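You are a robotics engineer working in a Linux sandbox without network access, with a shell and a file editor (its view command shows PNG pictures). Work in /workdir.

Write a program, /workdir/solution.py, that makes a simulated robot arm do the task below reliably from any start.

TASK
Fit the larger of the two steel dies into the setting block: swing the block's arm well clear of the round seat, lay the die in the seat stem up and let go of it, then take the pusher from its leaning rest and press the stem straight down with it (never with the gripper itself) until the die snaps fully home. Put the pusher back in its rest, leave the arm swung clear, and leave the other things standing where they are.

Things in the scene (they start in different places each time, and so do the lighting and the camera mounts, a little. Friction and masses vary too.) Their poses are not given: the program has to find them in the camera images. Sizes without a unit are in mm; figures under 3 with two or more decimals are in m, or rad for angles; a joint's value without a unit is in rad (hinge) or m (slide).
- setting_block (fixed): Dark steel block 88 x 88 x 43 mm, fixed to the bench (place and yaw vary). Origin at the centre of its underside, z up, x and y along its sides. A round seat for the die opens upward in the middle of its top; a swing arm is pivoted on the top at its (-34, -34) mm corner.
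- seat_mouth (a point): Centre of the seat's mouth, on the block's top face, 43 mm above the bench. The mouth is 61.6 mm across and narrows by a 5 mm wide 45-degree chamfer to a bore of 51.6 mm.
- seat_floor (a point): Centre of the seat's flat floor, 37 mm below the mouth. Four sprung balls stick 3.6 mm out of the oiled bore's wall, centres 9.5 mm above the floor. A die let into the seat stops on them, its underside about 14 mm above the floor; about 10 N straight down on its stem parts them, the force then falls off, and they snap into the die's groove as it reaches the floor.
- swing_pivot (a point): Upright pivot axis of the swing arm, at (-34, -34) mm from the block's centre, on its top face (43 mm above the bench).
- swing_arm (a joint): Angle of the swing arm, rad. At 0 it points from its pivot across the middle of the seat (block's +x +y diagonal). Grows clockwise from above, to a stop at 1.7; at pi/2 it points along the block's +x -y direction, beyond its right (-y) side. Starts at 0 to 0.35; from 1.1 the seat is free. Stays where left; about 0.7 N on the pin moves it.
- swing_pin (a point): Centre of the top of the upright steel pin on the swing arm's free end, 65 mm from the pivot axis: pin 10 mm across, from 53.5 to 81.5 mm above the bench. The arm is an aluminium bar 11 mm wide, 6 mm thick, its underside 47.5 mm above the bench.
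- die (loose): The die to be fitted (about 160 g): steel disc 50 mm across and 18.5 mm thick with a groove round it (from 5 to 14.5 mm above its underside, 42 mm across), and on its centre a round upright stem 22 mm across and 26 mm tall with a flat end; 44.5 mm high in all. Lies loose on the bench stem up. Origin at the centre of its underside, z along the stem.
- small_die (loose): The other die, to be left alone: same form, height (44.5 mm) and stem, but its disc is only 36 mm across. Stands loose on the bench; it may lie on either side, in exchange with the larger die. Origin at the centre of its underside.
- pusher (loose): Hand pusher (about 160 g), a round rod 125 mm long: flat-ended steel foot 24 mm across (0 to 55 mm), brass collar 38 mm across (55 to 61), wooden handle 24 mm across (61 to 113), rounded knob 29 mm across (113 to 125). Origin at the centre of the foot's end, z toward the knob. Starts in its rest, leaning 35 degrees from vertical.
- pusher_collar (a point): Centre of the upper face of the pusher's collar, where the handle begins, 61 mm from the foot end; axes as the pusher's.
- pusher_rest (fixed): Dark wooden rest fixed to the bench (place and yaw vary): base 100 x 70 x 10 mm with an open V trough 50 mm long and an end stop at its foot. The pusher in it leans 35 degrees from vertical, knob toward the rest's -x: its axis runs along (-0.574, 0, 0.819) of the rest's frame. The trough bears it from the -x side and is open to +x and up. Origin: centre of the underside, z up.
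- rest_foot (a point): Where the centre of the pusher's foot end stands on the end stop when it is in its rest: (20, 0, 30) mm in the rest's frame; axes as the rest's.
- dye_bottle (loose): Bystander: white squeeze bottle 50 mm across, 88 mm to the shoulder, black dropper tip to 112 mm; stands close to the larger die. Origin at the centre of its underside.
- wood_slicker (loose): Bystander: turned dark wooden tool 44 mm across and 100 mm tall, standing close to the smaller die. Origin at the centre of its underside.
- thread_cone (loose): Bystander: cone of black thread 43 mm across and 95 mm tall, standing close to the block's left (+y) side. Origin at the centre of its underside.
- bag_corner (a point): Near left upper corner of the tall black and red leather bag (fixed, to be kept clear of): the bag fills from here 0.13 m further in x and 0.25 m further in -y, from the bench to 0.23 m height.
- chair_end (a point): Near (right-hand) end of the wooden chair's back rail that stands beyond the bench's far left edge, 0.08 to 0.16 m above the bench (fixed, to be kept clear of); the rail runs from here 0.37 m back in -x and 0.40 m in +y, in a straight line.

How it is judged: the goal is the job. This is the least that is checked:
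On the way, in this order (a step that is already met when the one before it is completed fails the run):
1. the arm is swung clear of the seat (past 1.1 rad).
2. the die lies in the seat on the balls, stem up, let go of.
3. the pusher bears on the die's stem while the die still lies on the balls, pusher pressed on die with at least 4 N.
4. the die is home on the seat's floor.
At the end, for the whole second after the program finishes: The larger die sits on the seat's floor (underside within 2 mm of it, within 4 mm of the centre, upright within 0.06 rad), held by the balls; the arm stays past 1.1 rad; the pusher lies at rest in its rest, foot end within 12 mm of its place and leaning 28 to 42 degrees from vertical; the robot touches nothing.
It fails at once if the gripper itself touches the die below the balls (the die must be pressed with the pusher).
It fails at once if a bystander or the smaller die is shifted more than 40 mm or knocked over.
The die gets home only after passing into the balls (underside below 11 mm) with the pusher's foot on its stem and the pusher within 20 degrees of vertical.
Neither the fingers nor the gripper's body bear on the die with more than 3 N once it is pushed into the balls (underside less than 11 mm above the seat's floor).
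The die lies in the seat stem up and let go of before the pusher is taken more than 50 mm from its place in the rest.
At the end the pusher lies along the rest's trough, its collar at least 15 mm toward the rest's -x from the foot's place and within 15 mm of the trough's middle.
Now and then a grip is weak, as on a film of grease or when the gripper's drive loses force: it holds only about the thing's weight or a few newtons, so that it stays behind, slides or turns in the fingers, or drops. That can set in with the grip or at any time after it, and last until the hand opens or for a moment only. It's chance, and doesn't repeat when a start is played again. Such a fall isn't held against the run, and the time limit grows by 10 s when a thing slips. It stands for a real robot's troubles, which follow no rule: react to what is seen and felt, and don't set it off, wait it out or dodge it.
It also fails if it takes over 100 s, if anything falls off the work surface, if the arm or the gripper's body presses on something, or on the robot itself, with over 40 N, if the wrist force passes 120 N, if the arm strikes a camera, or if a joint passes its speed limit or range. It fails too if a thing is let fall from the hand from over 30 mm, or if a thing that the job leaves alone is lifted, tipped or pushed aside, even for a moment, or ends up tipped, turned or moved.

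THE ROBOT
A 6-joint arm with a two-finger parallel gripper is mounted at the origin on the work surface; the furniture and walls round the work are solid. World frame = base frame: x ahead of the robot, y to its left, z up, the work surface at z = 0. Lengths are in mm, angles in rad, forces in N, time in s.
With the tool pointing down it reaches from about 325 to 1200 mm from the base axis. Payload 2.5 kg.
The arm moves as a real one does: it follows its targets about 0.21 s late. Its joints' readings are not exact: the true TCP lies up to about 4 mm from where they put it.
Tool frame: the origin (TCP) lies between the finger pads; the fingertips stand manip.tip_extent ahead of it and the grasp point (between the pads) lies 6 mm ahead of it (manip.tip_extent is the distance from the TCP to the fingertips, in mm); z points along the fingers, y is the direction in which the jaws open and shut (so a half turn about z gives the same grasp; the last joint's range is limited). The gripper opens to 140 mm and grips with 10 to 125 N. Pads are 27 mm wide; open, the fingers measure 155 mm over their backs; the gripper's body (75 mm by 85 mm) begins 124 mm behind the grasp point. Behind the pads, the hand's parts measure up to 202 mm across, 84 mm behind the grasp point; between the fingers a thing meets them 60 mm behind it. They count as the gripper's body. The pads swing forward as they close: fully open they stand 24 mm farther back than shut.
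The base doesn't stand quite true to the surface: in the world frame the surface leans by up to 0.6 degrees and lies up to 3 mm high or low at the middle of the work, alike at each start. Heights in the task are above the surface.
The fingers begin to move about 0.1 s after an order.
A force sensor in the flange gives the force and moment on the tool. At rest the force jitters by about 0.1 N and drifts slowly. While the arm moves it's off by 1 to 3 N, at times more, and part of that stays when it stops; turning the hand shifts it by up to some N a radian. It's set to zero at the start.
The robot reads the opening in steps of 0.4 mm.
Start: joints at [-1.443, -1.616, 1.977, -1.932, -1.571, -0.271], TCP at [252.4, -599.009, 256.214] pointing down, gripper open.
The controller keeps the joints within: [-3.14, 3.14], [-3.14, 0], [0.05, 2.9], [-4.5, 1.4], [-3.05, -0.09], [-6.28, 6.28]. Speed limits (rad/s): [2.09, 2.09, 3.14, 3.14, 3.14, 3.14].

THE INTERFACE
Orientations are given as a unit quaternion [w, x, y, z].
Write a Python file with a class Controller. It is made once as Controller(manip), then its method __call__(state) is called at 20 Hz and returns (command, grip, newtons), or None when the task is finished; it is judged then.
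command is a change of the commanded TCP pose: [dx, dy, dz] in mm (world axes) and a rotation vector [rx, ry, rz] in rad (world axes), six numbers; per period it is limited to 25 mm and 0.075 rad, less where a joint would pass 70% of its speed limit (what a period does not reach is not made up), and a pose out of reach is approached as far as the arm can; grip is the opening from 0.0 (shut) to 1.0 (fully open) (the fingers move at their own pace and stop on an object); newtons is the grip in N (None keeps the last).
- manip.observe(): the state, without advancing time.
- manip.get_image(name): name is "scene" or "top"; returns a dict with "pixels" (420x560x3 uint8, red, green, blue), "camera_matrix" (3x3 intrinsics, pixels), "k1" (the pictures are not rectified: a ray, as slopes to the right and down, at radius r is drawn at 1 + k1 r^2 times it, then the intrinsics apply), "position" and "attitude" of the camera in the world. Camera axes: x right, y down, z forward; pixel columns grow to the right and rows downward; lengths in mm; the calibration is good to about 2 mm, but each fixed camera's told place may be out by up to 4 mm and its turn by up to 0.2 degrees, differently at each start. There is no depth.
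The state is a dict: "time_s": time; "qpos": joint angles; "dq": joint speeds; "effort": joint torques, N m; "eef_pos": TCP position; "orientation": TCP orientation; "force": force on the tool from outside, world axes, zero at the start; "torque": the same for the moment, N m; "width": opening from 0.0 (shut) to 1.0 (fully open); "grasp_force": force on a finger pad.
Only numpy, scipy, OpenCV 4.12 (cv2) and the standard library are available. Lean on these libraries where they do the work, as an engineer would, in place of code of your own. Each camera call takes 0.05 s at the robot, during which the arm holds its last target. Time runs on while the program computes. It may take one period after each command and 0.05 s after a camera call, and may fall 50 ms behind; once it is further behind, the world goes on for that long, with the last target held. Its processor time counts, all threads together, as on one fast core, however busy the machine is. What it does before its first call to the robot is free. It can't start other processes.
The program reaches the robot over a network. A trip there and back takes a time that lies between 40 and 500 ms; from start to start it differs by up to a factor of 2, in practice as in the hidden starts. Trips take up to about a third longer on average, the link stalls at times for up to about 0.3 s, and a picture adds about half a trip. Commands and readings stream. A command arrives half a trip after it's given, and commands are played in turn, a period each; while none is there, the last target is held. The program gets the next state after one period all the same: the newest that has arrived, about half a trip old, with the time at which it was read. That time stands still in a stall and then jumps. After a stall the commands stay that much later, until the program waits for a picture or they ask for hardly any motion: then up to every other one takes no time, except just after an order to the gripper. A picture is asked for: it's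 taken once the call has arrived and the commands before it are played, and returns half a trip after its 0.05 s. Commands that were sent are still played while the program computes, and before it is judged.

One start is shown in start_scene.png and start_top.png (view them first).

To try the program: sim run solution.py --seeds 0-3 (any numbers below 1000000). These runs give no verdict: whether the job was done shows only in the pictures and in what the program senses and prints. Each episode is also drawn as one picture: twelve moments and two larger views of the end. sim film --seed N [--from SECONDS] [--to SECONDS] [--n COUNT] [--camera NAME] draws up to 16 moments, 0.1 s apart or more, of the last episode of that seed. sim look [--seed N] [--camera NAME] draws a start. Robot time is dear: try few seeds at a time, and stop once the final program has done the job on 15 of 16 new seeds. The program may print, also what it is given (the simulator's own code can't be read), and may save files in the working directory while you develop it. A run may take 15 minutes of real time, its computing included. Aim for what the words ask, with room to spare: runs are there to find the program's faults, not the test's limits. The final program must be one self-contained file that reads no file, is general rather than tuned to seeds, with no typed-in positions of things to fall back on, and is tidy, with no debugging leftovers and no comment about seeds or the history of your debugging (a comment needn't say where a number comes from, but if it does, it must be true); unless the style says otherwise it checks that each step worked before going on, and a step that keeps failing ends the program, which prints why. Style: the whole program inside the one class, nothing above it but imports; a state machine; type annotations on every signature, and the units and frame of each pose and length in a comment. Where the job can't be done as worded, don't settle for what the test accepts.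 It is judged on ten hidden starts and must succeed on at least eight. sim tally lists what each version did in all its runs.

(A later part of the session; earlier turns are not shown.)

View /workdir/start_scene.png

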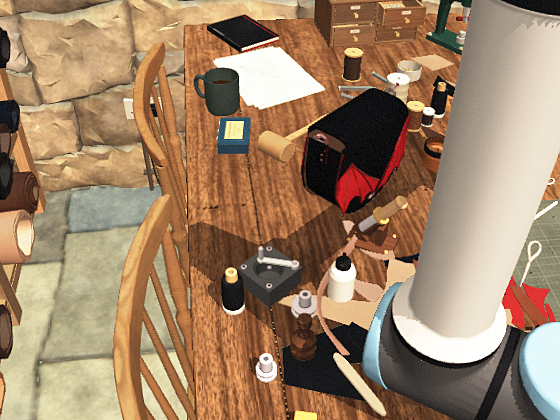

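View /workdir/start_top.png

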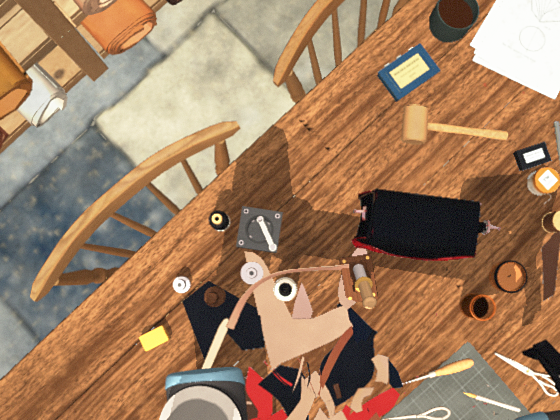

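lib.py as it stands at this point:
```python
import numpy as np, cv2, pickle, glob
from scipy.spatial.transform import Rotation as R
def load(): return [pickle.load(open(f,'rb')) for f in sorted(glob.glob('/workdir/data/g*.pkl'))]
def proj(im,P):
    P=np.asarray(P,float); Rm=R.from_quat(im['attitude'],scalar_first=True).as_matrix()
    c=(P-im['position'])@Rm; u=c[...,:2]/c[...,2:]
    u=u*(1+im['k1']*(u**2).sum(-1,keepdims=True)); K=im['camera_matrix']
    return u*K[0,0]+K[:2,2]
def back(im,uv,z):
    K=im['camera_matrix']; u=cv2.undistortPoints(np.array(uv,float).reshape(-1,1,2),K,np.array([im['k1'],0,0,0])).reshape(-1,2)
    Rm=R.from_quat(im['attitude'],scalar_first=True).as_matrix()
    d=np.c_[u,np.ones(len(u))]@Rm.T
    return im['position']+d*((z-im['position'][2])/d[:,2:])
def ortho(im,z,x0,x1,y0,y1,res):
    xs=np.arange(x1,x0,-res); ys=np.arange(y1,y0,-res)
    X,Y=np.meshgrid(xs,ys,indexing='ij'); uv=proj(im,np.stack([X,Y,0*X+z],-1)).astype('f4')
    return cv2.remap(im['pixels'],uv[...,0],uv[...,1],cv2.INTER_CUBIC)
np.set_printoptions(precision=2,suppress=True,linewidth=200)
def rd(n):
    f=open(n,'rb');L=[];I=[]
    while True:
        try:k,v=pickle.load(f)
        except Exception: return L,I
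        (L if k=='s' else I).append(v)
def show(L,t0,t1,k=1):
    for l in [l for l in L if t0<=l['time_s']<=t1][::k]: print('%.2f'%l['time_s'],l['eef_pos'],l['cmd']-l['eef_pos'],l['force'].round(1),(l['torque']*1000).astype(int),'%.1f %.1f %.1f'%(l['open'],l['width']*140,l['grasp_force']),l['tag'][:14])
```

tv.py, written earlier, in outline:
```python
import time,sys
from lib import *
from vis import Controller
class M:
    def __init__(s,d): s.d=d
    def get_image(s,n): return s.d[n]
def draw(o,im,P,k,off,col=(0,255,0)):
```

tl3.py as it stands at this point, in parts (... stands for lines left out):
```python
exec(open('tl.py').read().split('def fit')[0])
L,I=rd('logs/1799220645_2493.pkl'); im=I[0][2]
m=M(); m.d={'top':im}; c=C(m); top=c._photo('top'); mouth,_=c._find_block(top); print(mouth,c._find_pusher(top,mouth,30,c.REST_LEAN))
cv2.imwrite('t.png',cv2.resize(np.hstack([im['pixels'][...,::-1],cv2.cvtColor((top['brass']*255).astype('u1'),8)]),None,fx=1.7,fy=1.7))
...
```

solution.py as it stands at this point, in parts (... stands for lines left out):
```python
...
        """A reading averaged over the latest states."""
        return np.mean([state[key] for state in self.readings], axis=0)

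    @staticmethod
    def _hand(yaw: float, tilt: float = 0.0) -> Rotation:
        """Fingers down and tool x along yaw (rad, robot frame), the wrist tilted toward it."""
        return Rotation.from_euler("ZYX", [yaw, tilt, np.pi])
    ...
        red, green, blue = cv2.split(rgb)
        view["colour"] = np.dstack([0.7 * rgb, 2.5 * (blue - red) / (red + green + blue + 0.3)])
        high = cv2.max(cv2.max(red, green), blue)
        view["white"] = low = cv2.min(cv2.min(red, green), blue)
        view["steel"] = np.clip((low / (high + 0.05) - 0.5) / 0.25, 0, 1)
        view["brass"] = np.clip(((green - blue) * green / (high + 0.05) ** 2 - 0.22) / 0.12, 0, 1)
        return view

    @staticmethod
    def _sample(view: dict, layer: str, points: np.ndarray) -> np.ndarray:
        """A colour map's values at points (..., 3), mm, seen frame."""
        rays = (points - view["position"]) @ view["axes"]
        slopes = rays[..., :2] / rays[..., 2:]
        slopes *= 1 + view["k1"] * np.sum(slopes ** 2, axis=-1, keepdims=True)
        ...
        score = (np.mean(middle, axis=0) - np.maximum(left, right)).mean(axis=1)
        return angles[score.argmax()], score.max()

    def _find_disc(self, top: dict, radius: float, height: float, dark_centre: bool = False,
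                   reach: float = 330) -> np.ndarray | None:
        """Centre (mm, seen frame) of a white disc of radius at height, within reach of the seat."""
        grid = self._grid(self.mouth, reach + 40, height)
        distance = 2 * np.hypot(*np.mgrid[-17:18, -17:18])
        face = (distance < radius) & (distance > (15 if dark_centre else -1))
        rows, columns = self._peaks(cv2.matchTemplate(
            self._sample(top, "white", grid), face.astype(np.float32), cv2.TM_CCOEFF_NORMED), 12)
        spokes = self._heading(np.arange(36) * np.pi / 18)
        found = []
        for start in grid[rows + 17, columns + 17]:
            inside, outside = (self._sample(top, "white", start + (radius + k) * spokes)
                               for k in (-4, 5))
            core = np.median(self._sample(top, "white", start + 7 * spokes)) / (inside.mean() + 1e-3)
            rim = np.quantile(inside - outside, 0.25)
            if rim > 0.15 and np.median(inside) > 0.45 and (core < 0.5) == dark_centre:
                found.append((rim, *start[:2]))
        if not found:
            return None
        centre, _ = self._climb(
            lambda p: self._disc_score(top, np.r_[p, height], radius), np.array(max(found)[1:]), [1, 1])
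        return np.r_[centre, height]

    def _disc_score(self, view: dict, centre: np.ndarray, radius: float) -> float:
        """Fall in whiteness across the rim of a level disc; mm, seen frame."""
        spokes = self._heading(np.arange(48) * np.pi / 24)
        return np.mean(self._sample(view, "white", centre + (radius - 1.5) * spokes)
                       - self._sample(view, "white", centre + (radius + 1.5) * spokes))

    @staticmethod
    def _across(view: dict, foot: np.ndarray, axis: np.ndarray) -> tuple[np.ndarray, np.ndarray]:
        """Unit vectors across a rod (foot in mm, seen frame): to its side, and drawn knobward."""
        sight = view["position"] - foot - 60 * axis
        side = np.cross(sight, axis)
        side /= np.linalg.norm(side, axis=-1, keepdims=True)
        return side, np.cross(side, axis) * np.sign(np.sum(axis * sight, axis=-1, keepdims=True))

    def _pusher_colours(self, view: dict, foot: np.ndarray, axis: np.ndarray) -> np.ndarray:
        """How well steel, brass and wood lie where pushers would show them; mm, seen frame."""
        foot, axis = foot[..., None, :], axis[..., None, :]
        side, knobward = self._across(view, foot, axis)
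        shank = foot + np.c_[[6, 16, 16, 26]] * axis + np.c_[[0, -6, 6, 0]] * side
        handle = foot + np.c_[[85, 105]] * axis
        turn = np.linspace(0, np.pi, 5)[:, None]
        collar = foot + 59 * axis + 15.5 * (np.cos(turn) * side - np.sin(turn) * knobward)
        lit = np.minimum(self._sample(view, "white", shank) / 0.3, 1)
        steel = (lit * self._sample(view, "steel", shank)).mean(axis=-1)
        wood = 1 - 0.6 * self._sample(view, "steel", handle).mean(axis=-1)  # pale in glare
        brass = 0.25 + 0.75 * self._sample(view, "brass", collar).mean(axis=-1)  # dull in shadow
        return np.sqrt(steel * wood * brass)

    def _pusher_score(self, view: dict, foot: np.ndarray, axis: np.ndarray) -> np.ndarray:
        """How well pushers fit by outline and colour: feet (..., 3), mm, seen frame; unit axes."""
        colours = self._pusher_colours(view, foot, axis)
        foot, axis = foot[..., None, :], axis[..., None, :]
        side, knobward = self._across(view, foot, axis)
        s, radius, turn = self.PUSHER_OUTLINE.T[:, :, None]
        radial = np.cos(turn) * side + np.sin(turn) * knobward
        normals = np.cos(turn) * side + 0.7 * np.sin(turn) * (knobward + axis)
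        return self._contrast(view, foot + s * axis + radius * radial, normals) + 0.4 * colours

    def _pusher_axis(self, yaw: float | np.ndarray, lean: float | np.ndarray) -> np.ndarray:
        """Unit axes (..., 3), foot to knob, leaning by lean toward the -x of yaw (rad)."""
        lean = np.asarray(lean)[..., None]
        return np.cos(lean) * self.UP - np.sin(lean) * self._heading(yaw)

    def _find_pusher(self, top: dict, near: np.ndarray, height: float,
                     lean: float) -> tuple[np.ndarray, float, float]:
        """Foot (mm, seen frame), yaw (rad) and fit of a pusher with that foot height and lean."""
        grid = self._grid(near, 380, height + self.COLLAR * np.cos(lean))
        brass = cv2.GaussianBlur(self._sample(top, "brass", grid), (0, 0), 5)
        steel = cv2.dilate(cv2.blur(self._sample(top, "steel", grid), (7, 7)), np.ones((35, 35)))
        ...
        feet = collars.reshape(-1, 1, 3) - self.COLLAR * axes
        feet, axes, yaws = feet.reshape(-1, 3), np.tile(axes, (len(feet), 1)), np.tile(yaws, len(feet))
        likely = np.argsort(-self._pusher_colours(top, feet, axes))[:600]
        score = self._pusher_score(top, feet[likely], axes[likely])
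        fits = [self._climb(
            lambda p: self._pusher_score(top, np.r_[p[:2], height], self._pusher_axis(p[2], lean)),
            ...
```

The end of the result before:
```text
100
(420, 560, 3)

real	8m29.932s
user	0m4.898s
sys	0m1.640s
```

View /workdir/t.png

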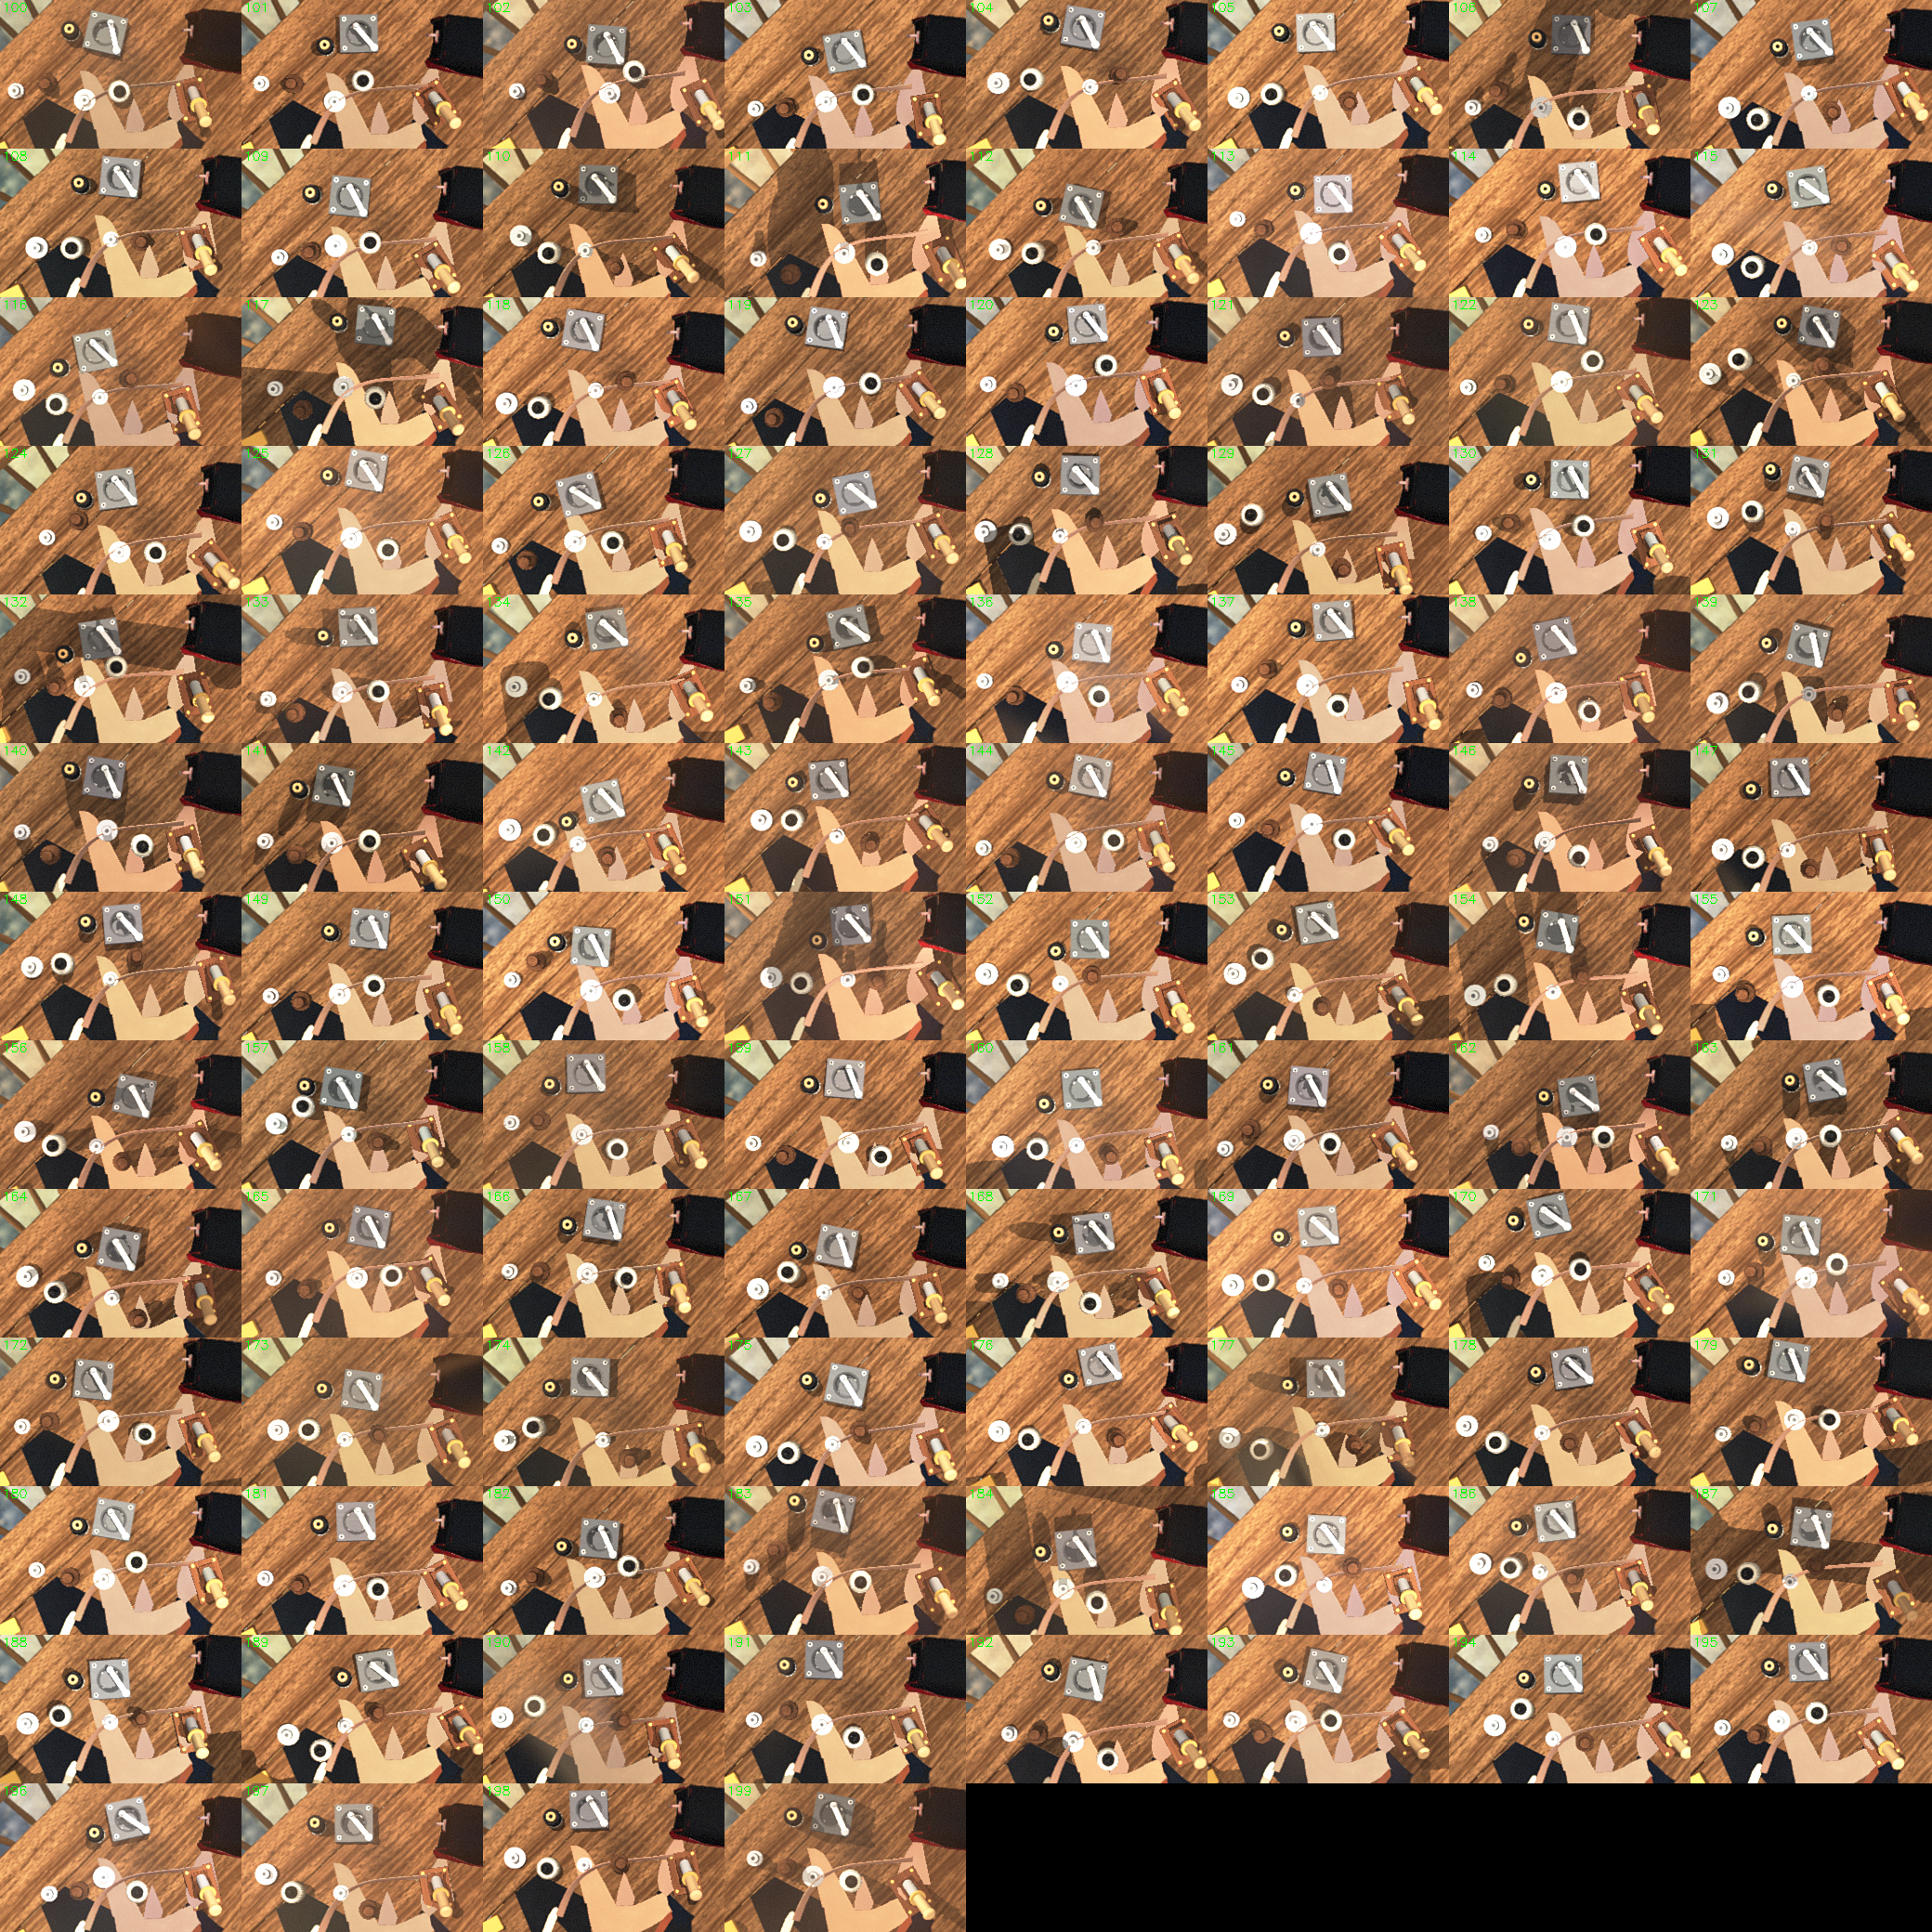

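```bash
cd /workdir; cp solution.py v2.py; python3 - <<'E'
exec(open('ed.py').read())
between('        view["white"] = low =','        return view','''        view["white"] = low = cv2.min(cv2.min(red, green), blue)
        view["steel"] = np.clip((low / (high + 0.05) - 0.5) / 0.25, 0, 1)
        view["brass"] = np.clip(((green - blue) * green / (high + 0.05) ** 2 - 0.22) / 0.12, 0, 1)
        # Pale and colourless, in sun or shade: the dies and the bottle.
        view["pale"] = (0.7 * np.clip((low / (high + 0.02) - 0.5) / 0.42, 0, 1) * np.minimum(low / 0.35, 1)
                        + 0.3 * low)
        view["dark"] = 1 - np.minimum(high / 0.45, 1)
        view["rosewood"] = (red - green) / (red + 0.1)
''')
between("    def _find_disc","    def _disc_score",'''    def _find_disc(self, top: dict, radius: float, height: float, dark_centre: bool = False,
                   reach: float = 330) -> np.ndarray | None:
        """Centre (mm, seen frame) of a pale disc of radius at height, within reach of the seat."""
        grid = self._grid(self.mouth, reach + 40, height)
        distance = 2 * np.hypot(*np.mgrid[-17:18, -17:18])
        face = (distance < radius) & (distance > (15 if dark_centre else -1))
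        rows, columns = self._peaks(cv2.matchTemplate(
            self._sample(top, "pale", grid), face.astype(np.float32), cv2.TM_CCOEFF_NORMED), 12)
        spokes = self._heading(np.arange(36) * np.pi / 18)
        found = []
        for start in grid[rows + 17, columns + 17]:
            inside, outside, core = (self._sample(top, "pale", start + ring * spokes)
                                     for ring in (radius - 3.5, radius + 4, 7))
            rim = np.quantile(inside - outside, 0.3)
            if (rim > 0.1 and np.median(inside) > 0.45
                    and (np.median(core) < 0.6 * np.median(inside)) == dark_centre):
                found.append((rim, *start[:2]))
        self.dbg = sorted(found)
        if not found:
            return None
        centre, _ = self._climb(lambda p: self._disc_score(top, np.r_[p, height], radius),
                                np.array(max(found)[1:]), [1, 1])
        return np.r_[centre, height]

''')
between("    def _disc_score","    @staticmethod\n    def _across",'''    def _disc_score(self, view: dict, centre: np.ndarray, radius: float) -> float:
        """Fall in paleness across the rim of a level disc; mm, seen frame."""
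        spokes = self._heading(np.arange(48) * np.pi / 24)
        return np.mean(np.tanh(2 * (self._sample(view, "pale", centre + (radius - 1.5) * spokes)
                                    - self._sample(view, "pale", centre + (radius + 1.5) * spokes))))

    def _find_beside(self, near: np.ndarray, reach: float, score: Callable) -> np.ndarray:
        """The place on the bench 55 mm to reach (mm) from near that scores best; mm, seen frame."""
        places = self._grid(near, reach, 0.0)[::2, ::2].reshape(-1, 3)
        distance = np.linalg.norm((places - near)[:, :2], axis=1)
        places = places[(distance > 55) & (distance < reach)]
        scores = score(places[:, None])
        self.dbg = scores.max()
        return places[scores.argmax()]

    def _find_bystanders(self, top: dict) -> list[tuple[np.ndarray, float]]:
        """The things that stand near the dies: a point on the axis (mm, seen frame), radius (mm)."""
        spokes = self._heading(np.arange(16) * np.pi / 8)

        def cone(places: np.ndarray) -> np.ndarray:
            """Black thread round a light core."""
            thread = self._sample(top, "dark", places + 80 * self.UP + 15 * spokes)
            core = self._sample(top, "dark", places + 95 * self.UP + 7 * spokes)
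            return np.quantile(thread, 0.25, axis=-1) - core.mean(axis=-1)

        def slicker(places: np.ndarray) -> np.ndarray:
            """Reddish wood with a round outline."""
            body = places + 30 * self.UP
            return (self._sample(top, "rosewood", body + np.c_[[5, 17] * 8] * spokes).mean(axis=-1) * 3
                    + self._contrast(top, body + 21 * spokes, 2 * spokes)
                    + self._contrast(top, places + 98 * self.UP + 12 * spokes, spokes))

        things = [(self._find_beside(self.mouth, 130, cone), 22.0)]
        bottle = self._find_disc(top, 25.0, 75.0, dark_centre=True)
        if bottle is not None:
            things.append((bottle, 25.0))
        small_die = self._find_disc(top, 18.0, self.DISC_TOP)
        if small_die is not None:
            things += [(small_die, 18.0), (self._find_beside(small_die, 105, slicker), 22.0)]
        return things

''')
between("        grid = self._grid(near, 380","        score = self._pusher_score(top, feet[likely]",'''        grid = self._grid(near, 330, height + 16 * np.cos(lean))
        lit_steel = self._sample(top, "steel", grid) * (1 - self._sample(top, "dark", grid))
        blobs = cv2.GaussianBlur(lit_steel, (0, 0), 3) - cv2.GaussianBlur(lit_steel, (0, 0), 8)
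        blobs *= cv2.blur(lit_steel, (41, 41)) < 0.45  # not the rim of something large
        shanks = grid[self._peaks(blobs, 25)]
        shanks = shanks[:, None] + self._grid(np.zeros(2), 8, 0)[::2, ::2].reshape(-1, 3)
        yaws = np.radians(np.arange(-180, 180, 10))
        axes = self._pusher_axis(yaws, lean)
        feet = shanks.reshape(-1, 1, 3) - 16 * axes
        feet, axes, yaws = feet.reshape(-1, 3), np.tile(axes, (len(feet), 1)), np.tile(yaws, len(feet))
        likely = np.argsort(-self._pusher_colours(top, feet, axes))[:3000]
''')
save()
E
cat > tb.py <<'E'
from lib import *
from tv import draw,circ
from solution import Controller as C
import time,sys
from multiprocessing import Pool
cv2.setNumThreads(1)
nom=load()[2]['top']
class M:
    tip_extent=25
    def __init__(s,d): s.d=d
    def get_image(s,n): return s.d
S=[(f[6:9],dict(nom,pixels=cv2.imread(f)[...,::-1].copy())) for f in sorted(glob.glob('looks/*.png'))]+[('20',rd('logs/1799220645_2493.pkl')[1][0][2])]+[('d%d'%i,d['top']) for i,d in enumerate(load())][:3]
def one(a):
    n,im=a; c=C(M(im)); t=time.process_time(); top=c._photo('top'); o=im['pixels'][170:330,160:420,::-1].copy()
    try: c.mouth,yaw=c._find_block(top)
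    except Exception as e: return n,str(e),o,None
    a=c._find_arm(top,c.mouth,yaw); die=c._find_disc(top,25,18.5); dd=[round(float(x[0]),2) for x in c.dbg][::-1]
    f,py,pv=c._find_pusher(top,c.mouth,30,c.REST_LEAN); B=c._find_bystanders(top); t=time.process_time()-t
    k=1.5; o=cv2.resize(o,None,fx=k,fy=k); off=np.array([160,170]); ax=c._pusher_axis(py,.611)
    for P in [circ(c.mouth,30.8,n=8),c._on_arm(c.mouth,yaw,a[0],np.array([[0],[65]])),np.array([f,f+61*ax,f+119*ax])]+([circ(die,25,n=10)] if die is not None else []): draw(o,top,P,k,off,(255,0,0))
    for p,r in B: draw(o,top,circ(np.r_[p[:2],50],r,n=10),k,off,(0,255,0))
    cv2.putText(o,n,(2,12),0,.45,(0,255,0))
    D=[round(float(np.linalg.norm((p-die)[:2]))) for p,r in B+[(c.mouth,0)]] if die is not None else None
    return n,'%s yaw %.2f arm %.2f %.2f die %s push %s %.2f %.2f D %s t %.1f'%(c.mouth[:2].round(),yaw,*a,dd,f[:2].round(),py,pv,D,t),o,(pv,dd,len(B),a[1])
if __name__=='__main__':
  O=Pool(4).map(one,S)
  for n,s,o,v in O:
    if len(sys.argv)>1 or v is None or v[0]<.8 or len(v[1])!=1 or v[1][0]<.2 or v[2]<4 or v[3]<.2: print(n,s)
  T=[cv2.resize(o[2],(390,240)) for o in O]; T+=[T[0]*0]*20
  cv2.imwrite('t.png',np.vstack([np.hstack(T[i:i+5]) for i in range(0,40,5)]))
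  cv2.imwrite('t2.png',np.vstack([np.hstack(T[i:i+5]) for i in range(40,75,5)]))
  cv2.imwrite('t3.png',np.vstack([np.hstack(T[i:i+5]) for i in range(75,105,5)]))
E
OMP_NUM_THREADS=1 python3 tb.py all
```

View /workdir/t.png

```text
100 [572. -66.] yaw -0.27 arm 0.34 0.39 die [0.68] push [ 432. -264.] 0.24 0.92 D [163, 84, 163, 227, 163] t 0.7
101 [569. -94.] yaw -0.01 arm 0.12 0.54 die [0.67] push [ 420. -260.] 0.56 0.93 D [131, 82, 178, 76, 168] t 0.7
102 [ 543. -106.] yaw -0.10 arm 0.22 0.41 die [0.72] push [ 422. -320.] 0.37 0.88 D [141, 73, 218, 298, 112] t 0.7
103 [527. -99.] yaw 0.15 arm 0.28 0.37 die [0.56] push [ 395. -289.] 0.14 0.94 D [113, 86, 167, 98, 124] t 0.7
104 [584. -93.] yaw -0.20 arm 0.14 0.44 die [0.88] push [ 416. -294.] 0.53 0.93 D [186, 84, 216, 117, 238] t 0.6
105 [573. -72.] yaw 0.00 arm 0.12 0.23 die [0.87, 0.11] push [ 452. -300.] 0.47 0.94 D [181, 85, 191, 257, 236] t 0.5
106 [ 567. -105.] yaw -0.07 arm 0.34 0.46 die [0.55] push [ 417. -262.] 0.21 0.90 D [162, 89, 160, 188, 184] t 0.6
107 [ 555. -103.] yaw 0.11 arm 0.18 0.45 die [0.83, 0.15] push [ 441. -308.] 0.43 0.94 D [181, 77, 189, 241, 251] t 0.7
108 [581. -99.] yaw -0.13 arm 0.06 0.35 die [0.86] push [ 433. -274.] 0.24 0.97 D [180, 89, 175, 87, 255] t 0.6
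109 [537. -71.] yaw -0.13 arm 0.20 0.39 die [0.64] push [ 388. -258.] 0.54 0.93 D [130, 80, 134, 45, 120] t 0.5
110 [565. -88.] yaw -0.05 arm 0.08 0.55 die [0.85] push [ 408. -251.] 0.57 0.87 D [147, 81, 155, 233, 217] t 0.5
111 [ 520. -134.] yaw 0.07 arm 0.26 0.52 die [0.7, 0.11] push [ 401. -322.] 0.35 0.82 D [121, 76, 203, 139, 121] t 0.6
112 [513. -87.] yaw -0.26 arm 0.04 0.45 die [0.89] push [ 410. -298.] 0.41 0.93 D [142, 84, 219, 122, 216] t 0.6
113 [ 541. -112.] yaw -0.00 arm 0.16 0.21 die [0.52, 0.15] push [ 434. -257.] 0.59 0.92 D [104, 78, 177, 112, 104] t 0.6
114 [ 570. -123.] yaw 0.06 arm 0.20 0.19 die [0.48, 0.12, 0.1] push [ 425. -303.] 0.50 0.92 D [139, 75, 195, 113, 155] t 0.6
115 [558. -93.] yaw 0.13 arm 0.00 0.33 die [0.88, 0.14] push [ 390. -277.] 0.58 0.88 D [192, 80, 204, 121, 254] t 0.6
116 [525. -42.] yaw 0.17 arm 0.20 0.44 die [0.87] push [ 400. -236.] 0.28 0.90 D [102, 90, 179, 90, 192] t 0.7
117 [ 581. -132.] yaw -0.12 arm 0.18 0.49 die [0.53] push [ 404. -272.] 0.45 0.87 D [151, 77, 160, 112, 161] t 0.7
118 [572. -54.] yaw -0.19 arm 0.16 0.41 die [0.9, 0.11, 0.1] push [ 416. -254.] 0.44 0.95 D [202, 83, 211, 127, 248] t 0.7
119 [577. -58.] yaw -0.18 arm 0.26 0.30 die [0.67, 0.12] push [ 435. -263.] 0.60 0.93 D [173, 82, 205, 155, 140] t 0.6
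120 [ 585. -103.] yaw 0.05 arm 0.22 0.47 die [0.55, 0.13] push [ 443. -264.] 0.34 0.96 D [132, 82, 207, 142, 145] t 0.6
121 [555. -85.] yaw 0.01 arm 0.20 0.42 die [0.87] push [ 430. -248.] 0.33 0.85 D [169, 84, 158, 85, 238] t 0.9
122 [ 586. -100.] yaw -0.15 arm 0.28 0.36 die [0.67] push [ 428. -248.] 0.56 0.92 D [149, 82, 221, 231, 136] t 0.7
123 [ 578. -119.] yaw -0.20 arm 0.06 0.54 die [0.79] push [ 435. -257.] 0.44 0.84 D [207, 82, 197, 265, 278] t 0.8
124 [548. -90.] yaw 0.10 arm 0.24 0.36 die [0.69] push [ 384. -300.] 0.63 0.86 D [150, 80, 173, 100, 148] t 0.7
125 [ 590. -111.] yaw -0.20 arm 0.02 0.34 die [0.56] push [ 450. -295.] 0.36 0.92 D [150, 85, 186, 117, 161] t 0.6
126 [535. -42.] yaw 0.23 arm 0.04 0.37 die [0.65] push [ 436. -245.] 0.27 0.95 D [122, 86, 178, 120, 108] t 0.8
127 [ 537. -122.] yaw 0.18 arm 0.10 0.34 die [0.87] push [ 449. -303.] 0.37 0.90 D [182, 87, 175, 184, 260] t 0.8
128 [579. -86.] yaw -0.05 arm 0.00 0.42 die [0.77, 0.11] push [ 448. -287.] 0.35 0.91 D [181, 88, 176, 226, 258] t 0.7
129 [ 533. -104.] yaw 0.14 arm 0.26 0.45 die [0.88] push [ 385. -247.] 0.22 0.87 D [184, 84, 220, 287, 263] t 0.7
130 [ 569. -101.] yaw -0.05 arm 0.24 0.36 die [0.54, 0.13] push [ 431. -282.] 0.34 0.94 D [140, 83, 157, 88, 147] t 0.7
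131 [576. -96.] yaw -0.22 arm 0.04 0.43 die [0.88] push [ 450. -275.] 0.50 0.93 D [166, 89, 178, 89, 234] t 0.5
132 [545. -53.] yaw 0.13 arm 0.30 0.50 die [0.65] push [ 431. -270.] 0.20 0.82 D [85, 86, 149, 66, 115] t 0.6
133 [572. -92.] yaw 0.03 arm 0.20 0.51 die [0.6] push [ 404. -263.] 0.19 0.98 D [134, 82, 175, 118, 156] t 0.6
134 [ 565. -109.] yaw 0.11 arm 0.10 0.49 die [0.69] push [ 429. -293.] 0.38 0.92 D [176, 88, 185, 253, 251] t 0.5
135 [ 571. -108.] yaw 0.20 arm 0.08 0.45 die [0.75, 0.12] push [ 464. -269.] 0.31 0.95 D [89, 83, 191, 143, 131] t 0.7
136 [ 535. -114.] yaw -0.12 arm 0.30 0.31 die [0.52] push [ 438. -273.] 0.45 0.91 D [79, 78, 195, 125, 108] t 0.6
137 [ 586. -112.] yaw 0.05 arm 0.14 0.42 die [0.52] push [ 415. -314.] 0.17 0.94 D [132, 82, 160, 75, 161] t 0.6
138 [544. -66.] yaw 0.19 arm 0.30 0.42 die [0.74, 0.1] push [ 432. -251.] 0.22 0.88 D [113, 84, 192, 127, 125] t 0.6
139 [528. -92.] yaw -0.27 arm 0.32 0.42 die [0.9, 0.1] push [ 413. -307.] 0.12 0.93 D [183, 86, 216, 121, 250] t 0.7
140 [568. -63.] yaw -0.18 arm 0.22 0.53 die [0.72] push [ 417. -246.] 0.27 0.78 D [162, 87, 200, 144, 123] t 0.7
141 [551. -35.] yaw -0.19 arm 0.20 0.63 die [0.77, 0.11] push [ 386. -231.] 0.49 0.85 D [147, 87, 157, 87, 134] t 0.6
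142 [511. -97.] yaw 0.19 arm 0.26 0.37 die [0.84] push [ 420. -234.] 0.39 0.95 D [139, 89, 164, 235, 228] t 0.7
143 [562. -62.] yaw 0.06 arm 0.22 0.43 die [0.89] push [ 463. -282.] 0.55 0.95 D [117, 78, 181, 82, 183] t 0.8
144 [ 570. -111.] yaw -0.22 arm 0.10 0.39 die [0.56, 0.14] push [ 428. -255.] 0.27 0.92 D [149, 85, 217, 159, 158] t 0.6
145 [577. -95.] yaw -0.20 arm 0.32 0.49 die [0.6] push [ 456. -232.] 0.58 0.94 D [124, 82, 177, 100, 123] t 0.5
146 [574. -99.] yaw -0.08 arm 0.32 0.54 die [0.73] push [ 417. -278.] 0.37 0.85 D [136, 84, 128, 76, 166] t 0.7
147 [569. -53.] yaw 0.01 arm 0.28 0.57 die [0.87] push [ 412. -251.] 0.19 0.97 D [158, 80, 152, 211, 231] t 0.6
148 [ 573. -106.] yaw 0.05 arm 0.12 0.48 die [0.89] push [ 460. -317.] 0.23 0.90 D [166, 78, 187, 103, 236] t 0.6
149 [ 561. -118.] yaw -0.13 arm 0.26 0.36 die [0.63] push [ 398. -280.] 0.28 0.93 D [145, 82, 162, 91, 167] t 0.7
150 [520. -70.] yaw -0.11 arm 0.24 0.39 die [0.51] push [ 414. -292.] 0.25 0.95 D [138, 77, 187, 147, 102] t 0.7
151 [ 569. -114.] yaw 0.06 arm 0.16 0.55 die [0.75, 0.1] push [ 445. -308.] 0.48 0.89 D [139, 77, 180, 78, 222] t 0.6
152 [ 537. -108.] yaw -0.03 arm 0.18 0.39 die [0.86] push [ 401. -294.] 0.31 0.94 D [174, 85, 175, 124, 256] t 0.7
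153 [575. -76.] yaw 0.14 arm 0.14 0.49 die [0.88] push [ 412. -255.] 0.49 0.89 D [153, 80, 150, 217, 228] t 0.7
154 [554. -72.] yaw -0.20 arm 0.34 0.53 die [0.8] push [ 396. -257.] 0.37 0.92 D [206, 81, 184, 83, 244] t 0.6
155 [548. -56.] yaw 0.01 arm 0.08 0.35 die [0.47, 0.11] push [ 419. -270.] 0.35 0.92 D [145, 85, 170, 111, 121] t 0.6
156 [ 516. -131.] yaw -0.24 arm 0.08 0.52 die [0.89] push [ 419. -270.] 0.48 0.92 D [187, 79, 171, 236, 269] t 0.5
157 [537. -51.] yaw -0.19 arm 0.12 0.47 die [0.89, 0.11] push [ 433. -241.] 0.27 0.96 D [111, 79, 172, 89, 173] t 0.7
158 [572. -61.] yaw -0.01 arm 0.26 0.53 die [0.69] push [ 425. -280.] 0.39 0.88 D [135, 86, 168, 246, 143] t 0.5
159 [ 558. -100.] yaw -0.12 arm 0.36 0.46 die [0.62, 0.11] push [ 404. -268.] 0.37 0.93 D [163, 78, 223, 153, 149] t 0.5
160 [534. -89.] yaw 0.05 arm 0.22 0.35 die [0.86, 0.13] push [ 394. -274.] 0.26 0.94 D [140, 87, 173, 86, 229] t 0.6
161 [541. -55.] yaw -0.12 arm 0.20 0.53 die [0.65] push [ 418. -239.] 0.57 0.90 D [140, 84, 164, 66, 129] t 0.7
162 [ 518. -120.] yaw 0.11 arm 0.00 0.53 die [0.63] push [ 410. -293.] 0.39 0.78 D [105, 82, 179, 111, 99] t 0.7
163 [ 554. -132.] yaw 0.15 arm 0.10 0.47 die [0.74] push [ 430. -290.] 0.54 0.84 D [132, 78, 158, 83, 151] t 0.7
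164 [507. -95.] yaw -0.22 arm 0.08 0.48 die [0.88] push [ 414. -280.] 0.14 0.80 D [148, 80, 205, 280, 224] t 0.6
165 [ 557. -117.] yaw -0.21 arm 0.12 0.49 die [0.69] push [ 451. -245.] 0.43 0.91 D [128, 78, 196, 121, 121] t 0.5
166 [ 576. -103.] yaw -0.17 arm 0.34 0.49 die [0.67] push [ 441. -258.] 0.19 0.89 D [116, 89, 182, 109, 131] t 0.6
167 [515. -80.] yaw -0.22 arm 0.28 0.39 die [0.91] push [ 416. -289.] 0.21 0.94 D [132, 88, 155, 76, 210] t 0.5
168 [ 544. -116.] yaw 0.10 arm 0.22 0.54 die [0.63] push [ 424. -253.] 0.42 0.91 D [114, 89, 136, 79, 141] t 0.6
169 [561. -78.] yaw 0.06 arm 0.06 0.32 die [0.82] push [ 440. -295.] 0.49 0.91 D [158, 80, 168, 245, 243] t 0.6
170 [587. -54.] yaw 0.19 arm 0.04 0.43 die [0.66] push [ 428. -272.] 0.55 0.92 D [138, 89, 135, 46, 141] t 0.7
171 [541. -76.] yaw -0.12 arm 0.30 0.48 die [0.51] push [ 422. -300.] 0.61 0.75 D [126, 76, 188, 214, 101] t 0.7
172 [551. -38.] yaw -0.13 arm 0.18 0.48 die [0.68] push [ 435. -275.] 0.36 0.93 D [153, 87, 203, 138, 101] t 0.6
173 [525. -99.] yaw -0.16 arm 0.10 0.42 die [0.88] push [ 421. -292.] 0.37 0.85 D [143, 79, 158, 77, 217] t 0.6
174 [556. -69.] yaw -0.06 arm 0.04 0.44 die [0.89] push [ 413. -301.] 0.18 0.91 D [166, 81, 230, 291, 249] t 0.5
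175 [ 536. -103.] yaw -0.23 arm 0.04 0.35 die [0.87, 0.17] push [ 397. -304.] 0.27 0.92 D [198, 82, 178, 123, 254] t 0.7
176 [ 583. -133.] yaw 0.17 arm 0.28 0.50 die [0.88, 0.11] push [ 450. -287.] 0.58 0.95 D [203, 78, 198, 276, 283] t 0.5
177 [552. -95.] yaw -0.01 arm 0.28 0.51 die [0.62] push [ 427. -258.] 0.17 0.82 D [186, 84, 218, 292, 265] t 0.5
178 [ 577. -107.] yaw 0.12 arm 0.12 0.48 die [0.88, 0.1] push [ 439. -244.] 0.56 0.95 D [207, 85, 178, 242, 282] t 0.6
179 [593. -51.] yaw -0.19 arm 0.26 0.54 die [0.72] push [ 468. -284.] 0.48 0.93 D [160, 79, 172, 87, 136] t 0.4
180 [570. -85.] yaw -0.21 arm 0.06 0.36 die [0.5, 0.1, 0.1] push [ 443. -299.] 0.24 0.93 D [135, 84, 160, 81, 140] t 0.6
181 [566. -87.] yaw 0.00 arm 0.30 0.36 die [0.61] push [ 433. -280.] 0.48 0.93 D [152, 76, 187, 105, 152] t 0.6
182 [525. -90.] yaw -0.12 arm 0.26 0.43 die [0.71] push [ 442. -282.] 0.47 0.95 D [102, 81, 203, 223, 91] t 0.5
183 [589. -74.] yaw -0.26 arm 0.28 0.48 die [0.59] push [ 420. -303.] 0.32 0.74 D [182, 88, 168, 175, 154] t 0.5
184 [501. -74.] yaw 0.09 arm 0.28 0.50 die [0.67] push [ 384. -275.] 0.17 0.80 D [97, 82, 162, 109, 96] t 0.6
185 [534. -96.] yaw -0.08 arm 0.10 0.30 die [0.68, 0.14] push [ 419. -269.] 0.23 0.89 D [153, 87, 168, 89, 212] t 0.6
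186 [566. -67.] yaw 0.09 arm 0.20 0.39 die [0.88] push [ 437. -244.] 0.28 0.93 D [124, 80, 142, 78, 201] t 0.5
187 [ 550. -102.] yaw -0.15 arm 0.30 0.43 die [0.74] push [ 412. -286.] 0.40 0.66 D [165, 82, 176, 122, 244] t 0.6
188 [544. -75.] yaw 0.04 arm 0.26 0.35 die [0.84] push [ 441. -260.] 0.17 0.95 D [149, 85, 195, 113, 219] t 0.6
189 [ 563. -136.] yaw 0.14 arm 0.06 0.42 die [0.81] push [ 441. -319.] 0.45 0.94 D [187, 88, 136, 87, 256] t 0.6
190 [ 549. -100.] yaw 0.03 arm 0.20 0.49 die [0.89] push [ 418. -236.] 0.17 0.97 D [182, 89, 198, 282, 256] t 0.6
191 [591. -53.] yaw -0.06 arm 0.20 0.41 die [0.67] push [ 440. -242.] 0.35 0.94 D [158, 78, 161, 244, 151] t 0.6
192 [543. -99.] yaw -0.21 arm 0.34 0.36 die [0.71] push [ 411. -311.] 0.46 0.94 D [172, 87, 150, 85, 147] t 0.6
193 [562. -95.] yaw -0.25 arm 0.04 0.43 die [0.54] push [ 430. -265.] 0.56 0.89 D [113, 82, 152, 84, 136] t 0.7
194 [557. -86.] yaw -0.01 arm 0.16 0.30 die [0.89, 0.2, 0.1] push [ 429. -313.] 0.57 0.93 D [129, 78, 141, 214, 201] t 0.7
195 [585. -95.] yaw 0.01 arm 0.16 0.37 die [0.61] push [ 409. -247.] 0.53 0.93 D [126, 90, 133, 65, 154] t 0.6
196 [ 564. -117.] yaw 0.19 arm 0.04 0.38 die [0.5, 0.14, 0.13] push [ 421. -283.] 0.25 0.90 D [102, 82, 134, 68, 147] t 0.6
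197 [556. -81.] yaw -0.02 arm 0.10 0.39 die [0.86] push [ 419. -268.] 0.13 0.86 D [167, 80, 182, 252, 239] t 0.8
198 [588. -67.] yaw 0.00 arm 0.28 0.37 die [0.9] push [ 454. -286.] 0.16 0.92 D [129, 87, 164, 87, 208] t 0.5
199 [577. -73.] yaw -0.21 arm 0.20 0.54 die [0.65] push [ 409. -242.] 0.50 0.78 D [142, 88, 143, 206, 152] t 0.6
20 [ 545. -103.] yaw 0.01 arm 0.14 0.55 die [0.52] push [ 435. -303.] 0.17 0.57 D [112, 77, 147, 81, 120] t 0.7
d0 [558. -59.] yaw 0.22 arm 0.12 0.50 die [0.7] push [ 435. -285.] 0.63 0.92 D [134, 82, 175, 98, 140] t 0.5
d1 [ 571. -111.] yaw -0.24 arm 0.26 0.39 die [0.89] push [ 464. -257.] 0.47 0.98 D [184, 89, 162, 103, 244] t 0.6
d2 [ 549. -108.] yaw -0.20 arm 0.20 0.44 die [0.71] push [ 440. -275.] 0.21 0.96 D [134, 79, 155, 86, 114] t 0.6
```

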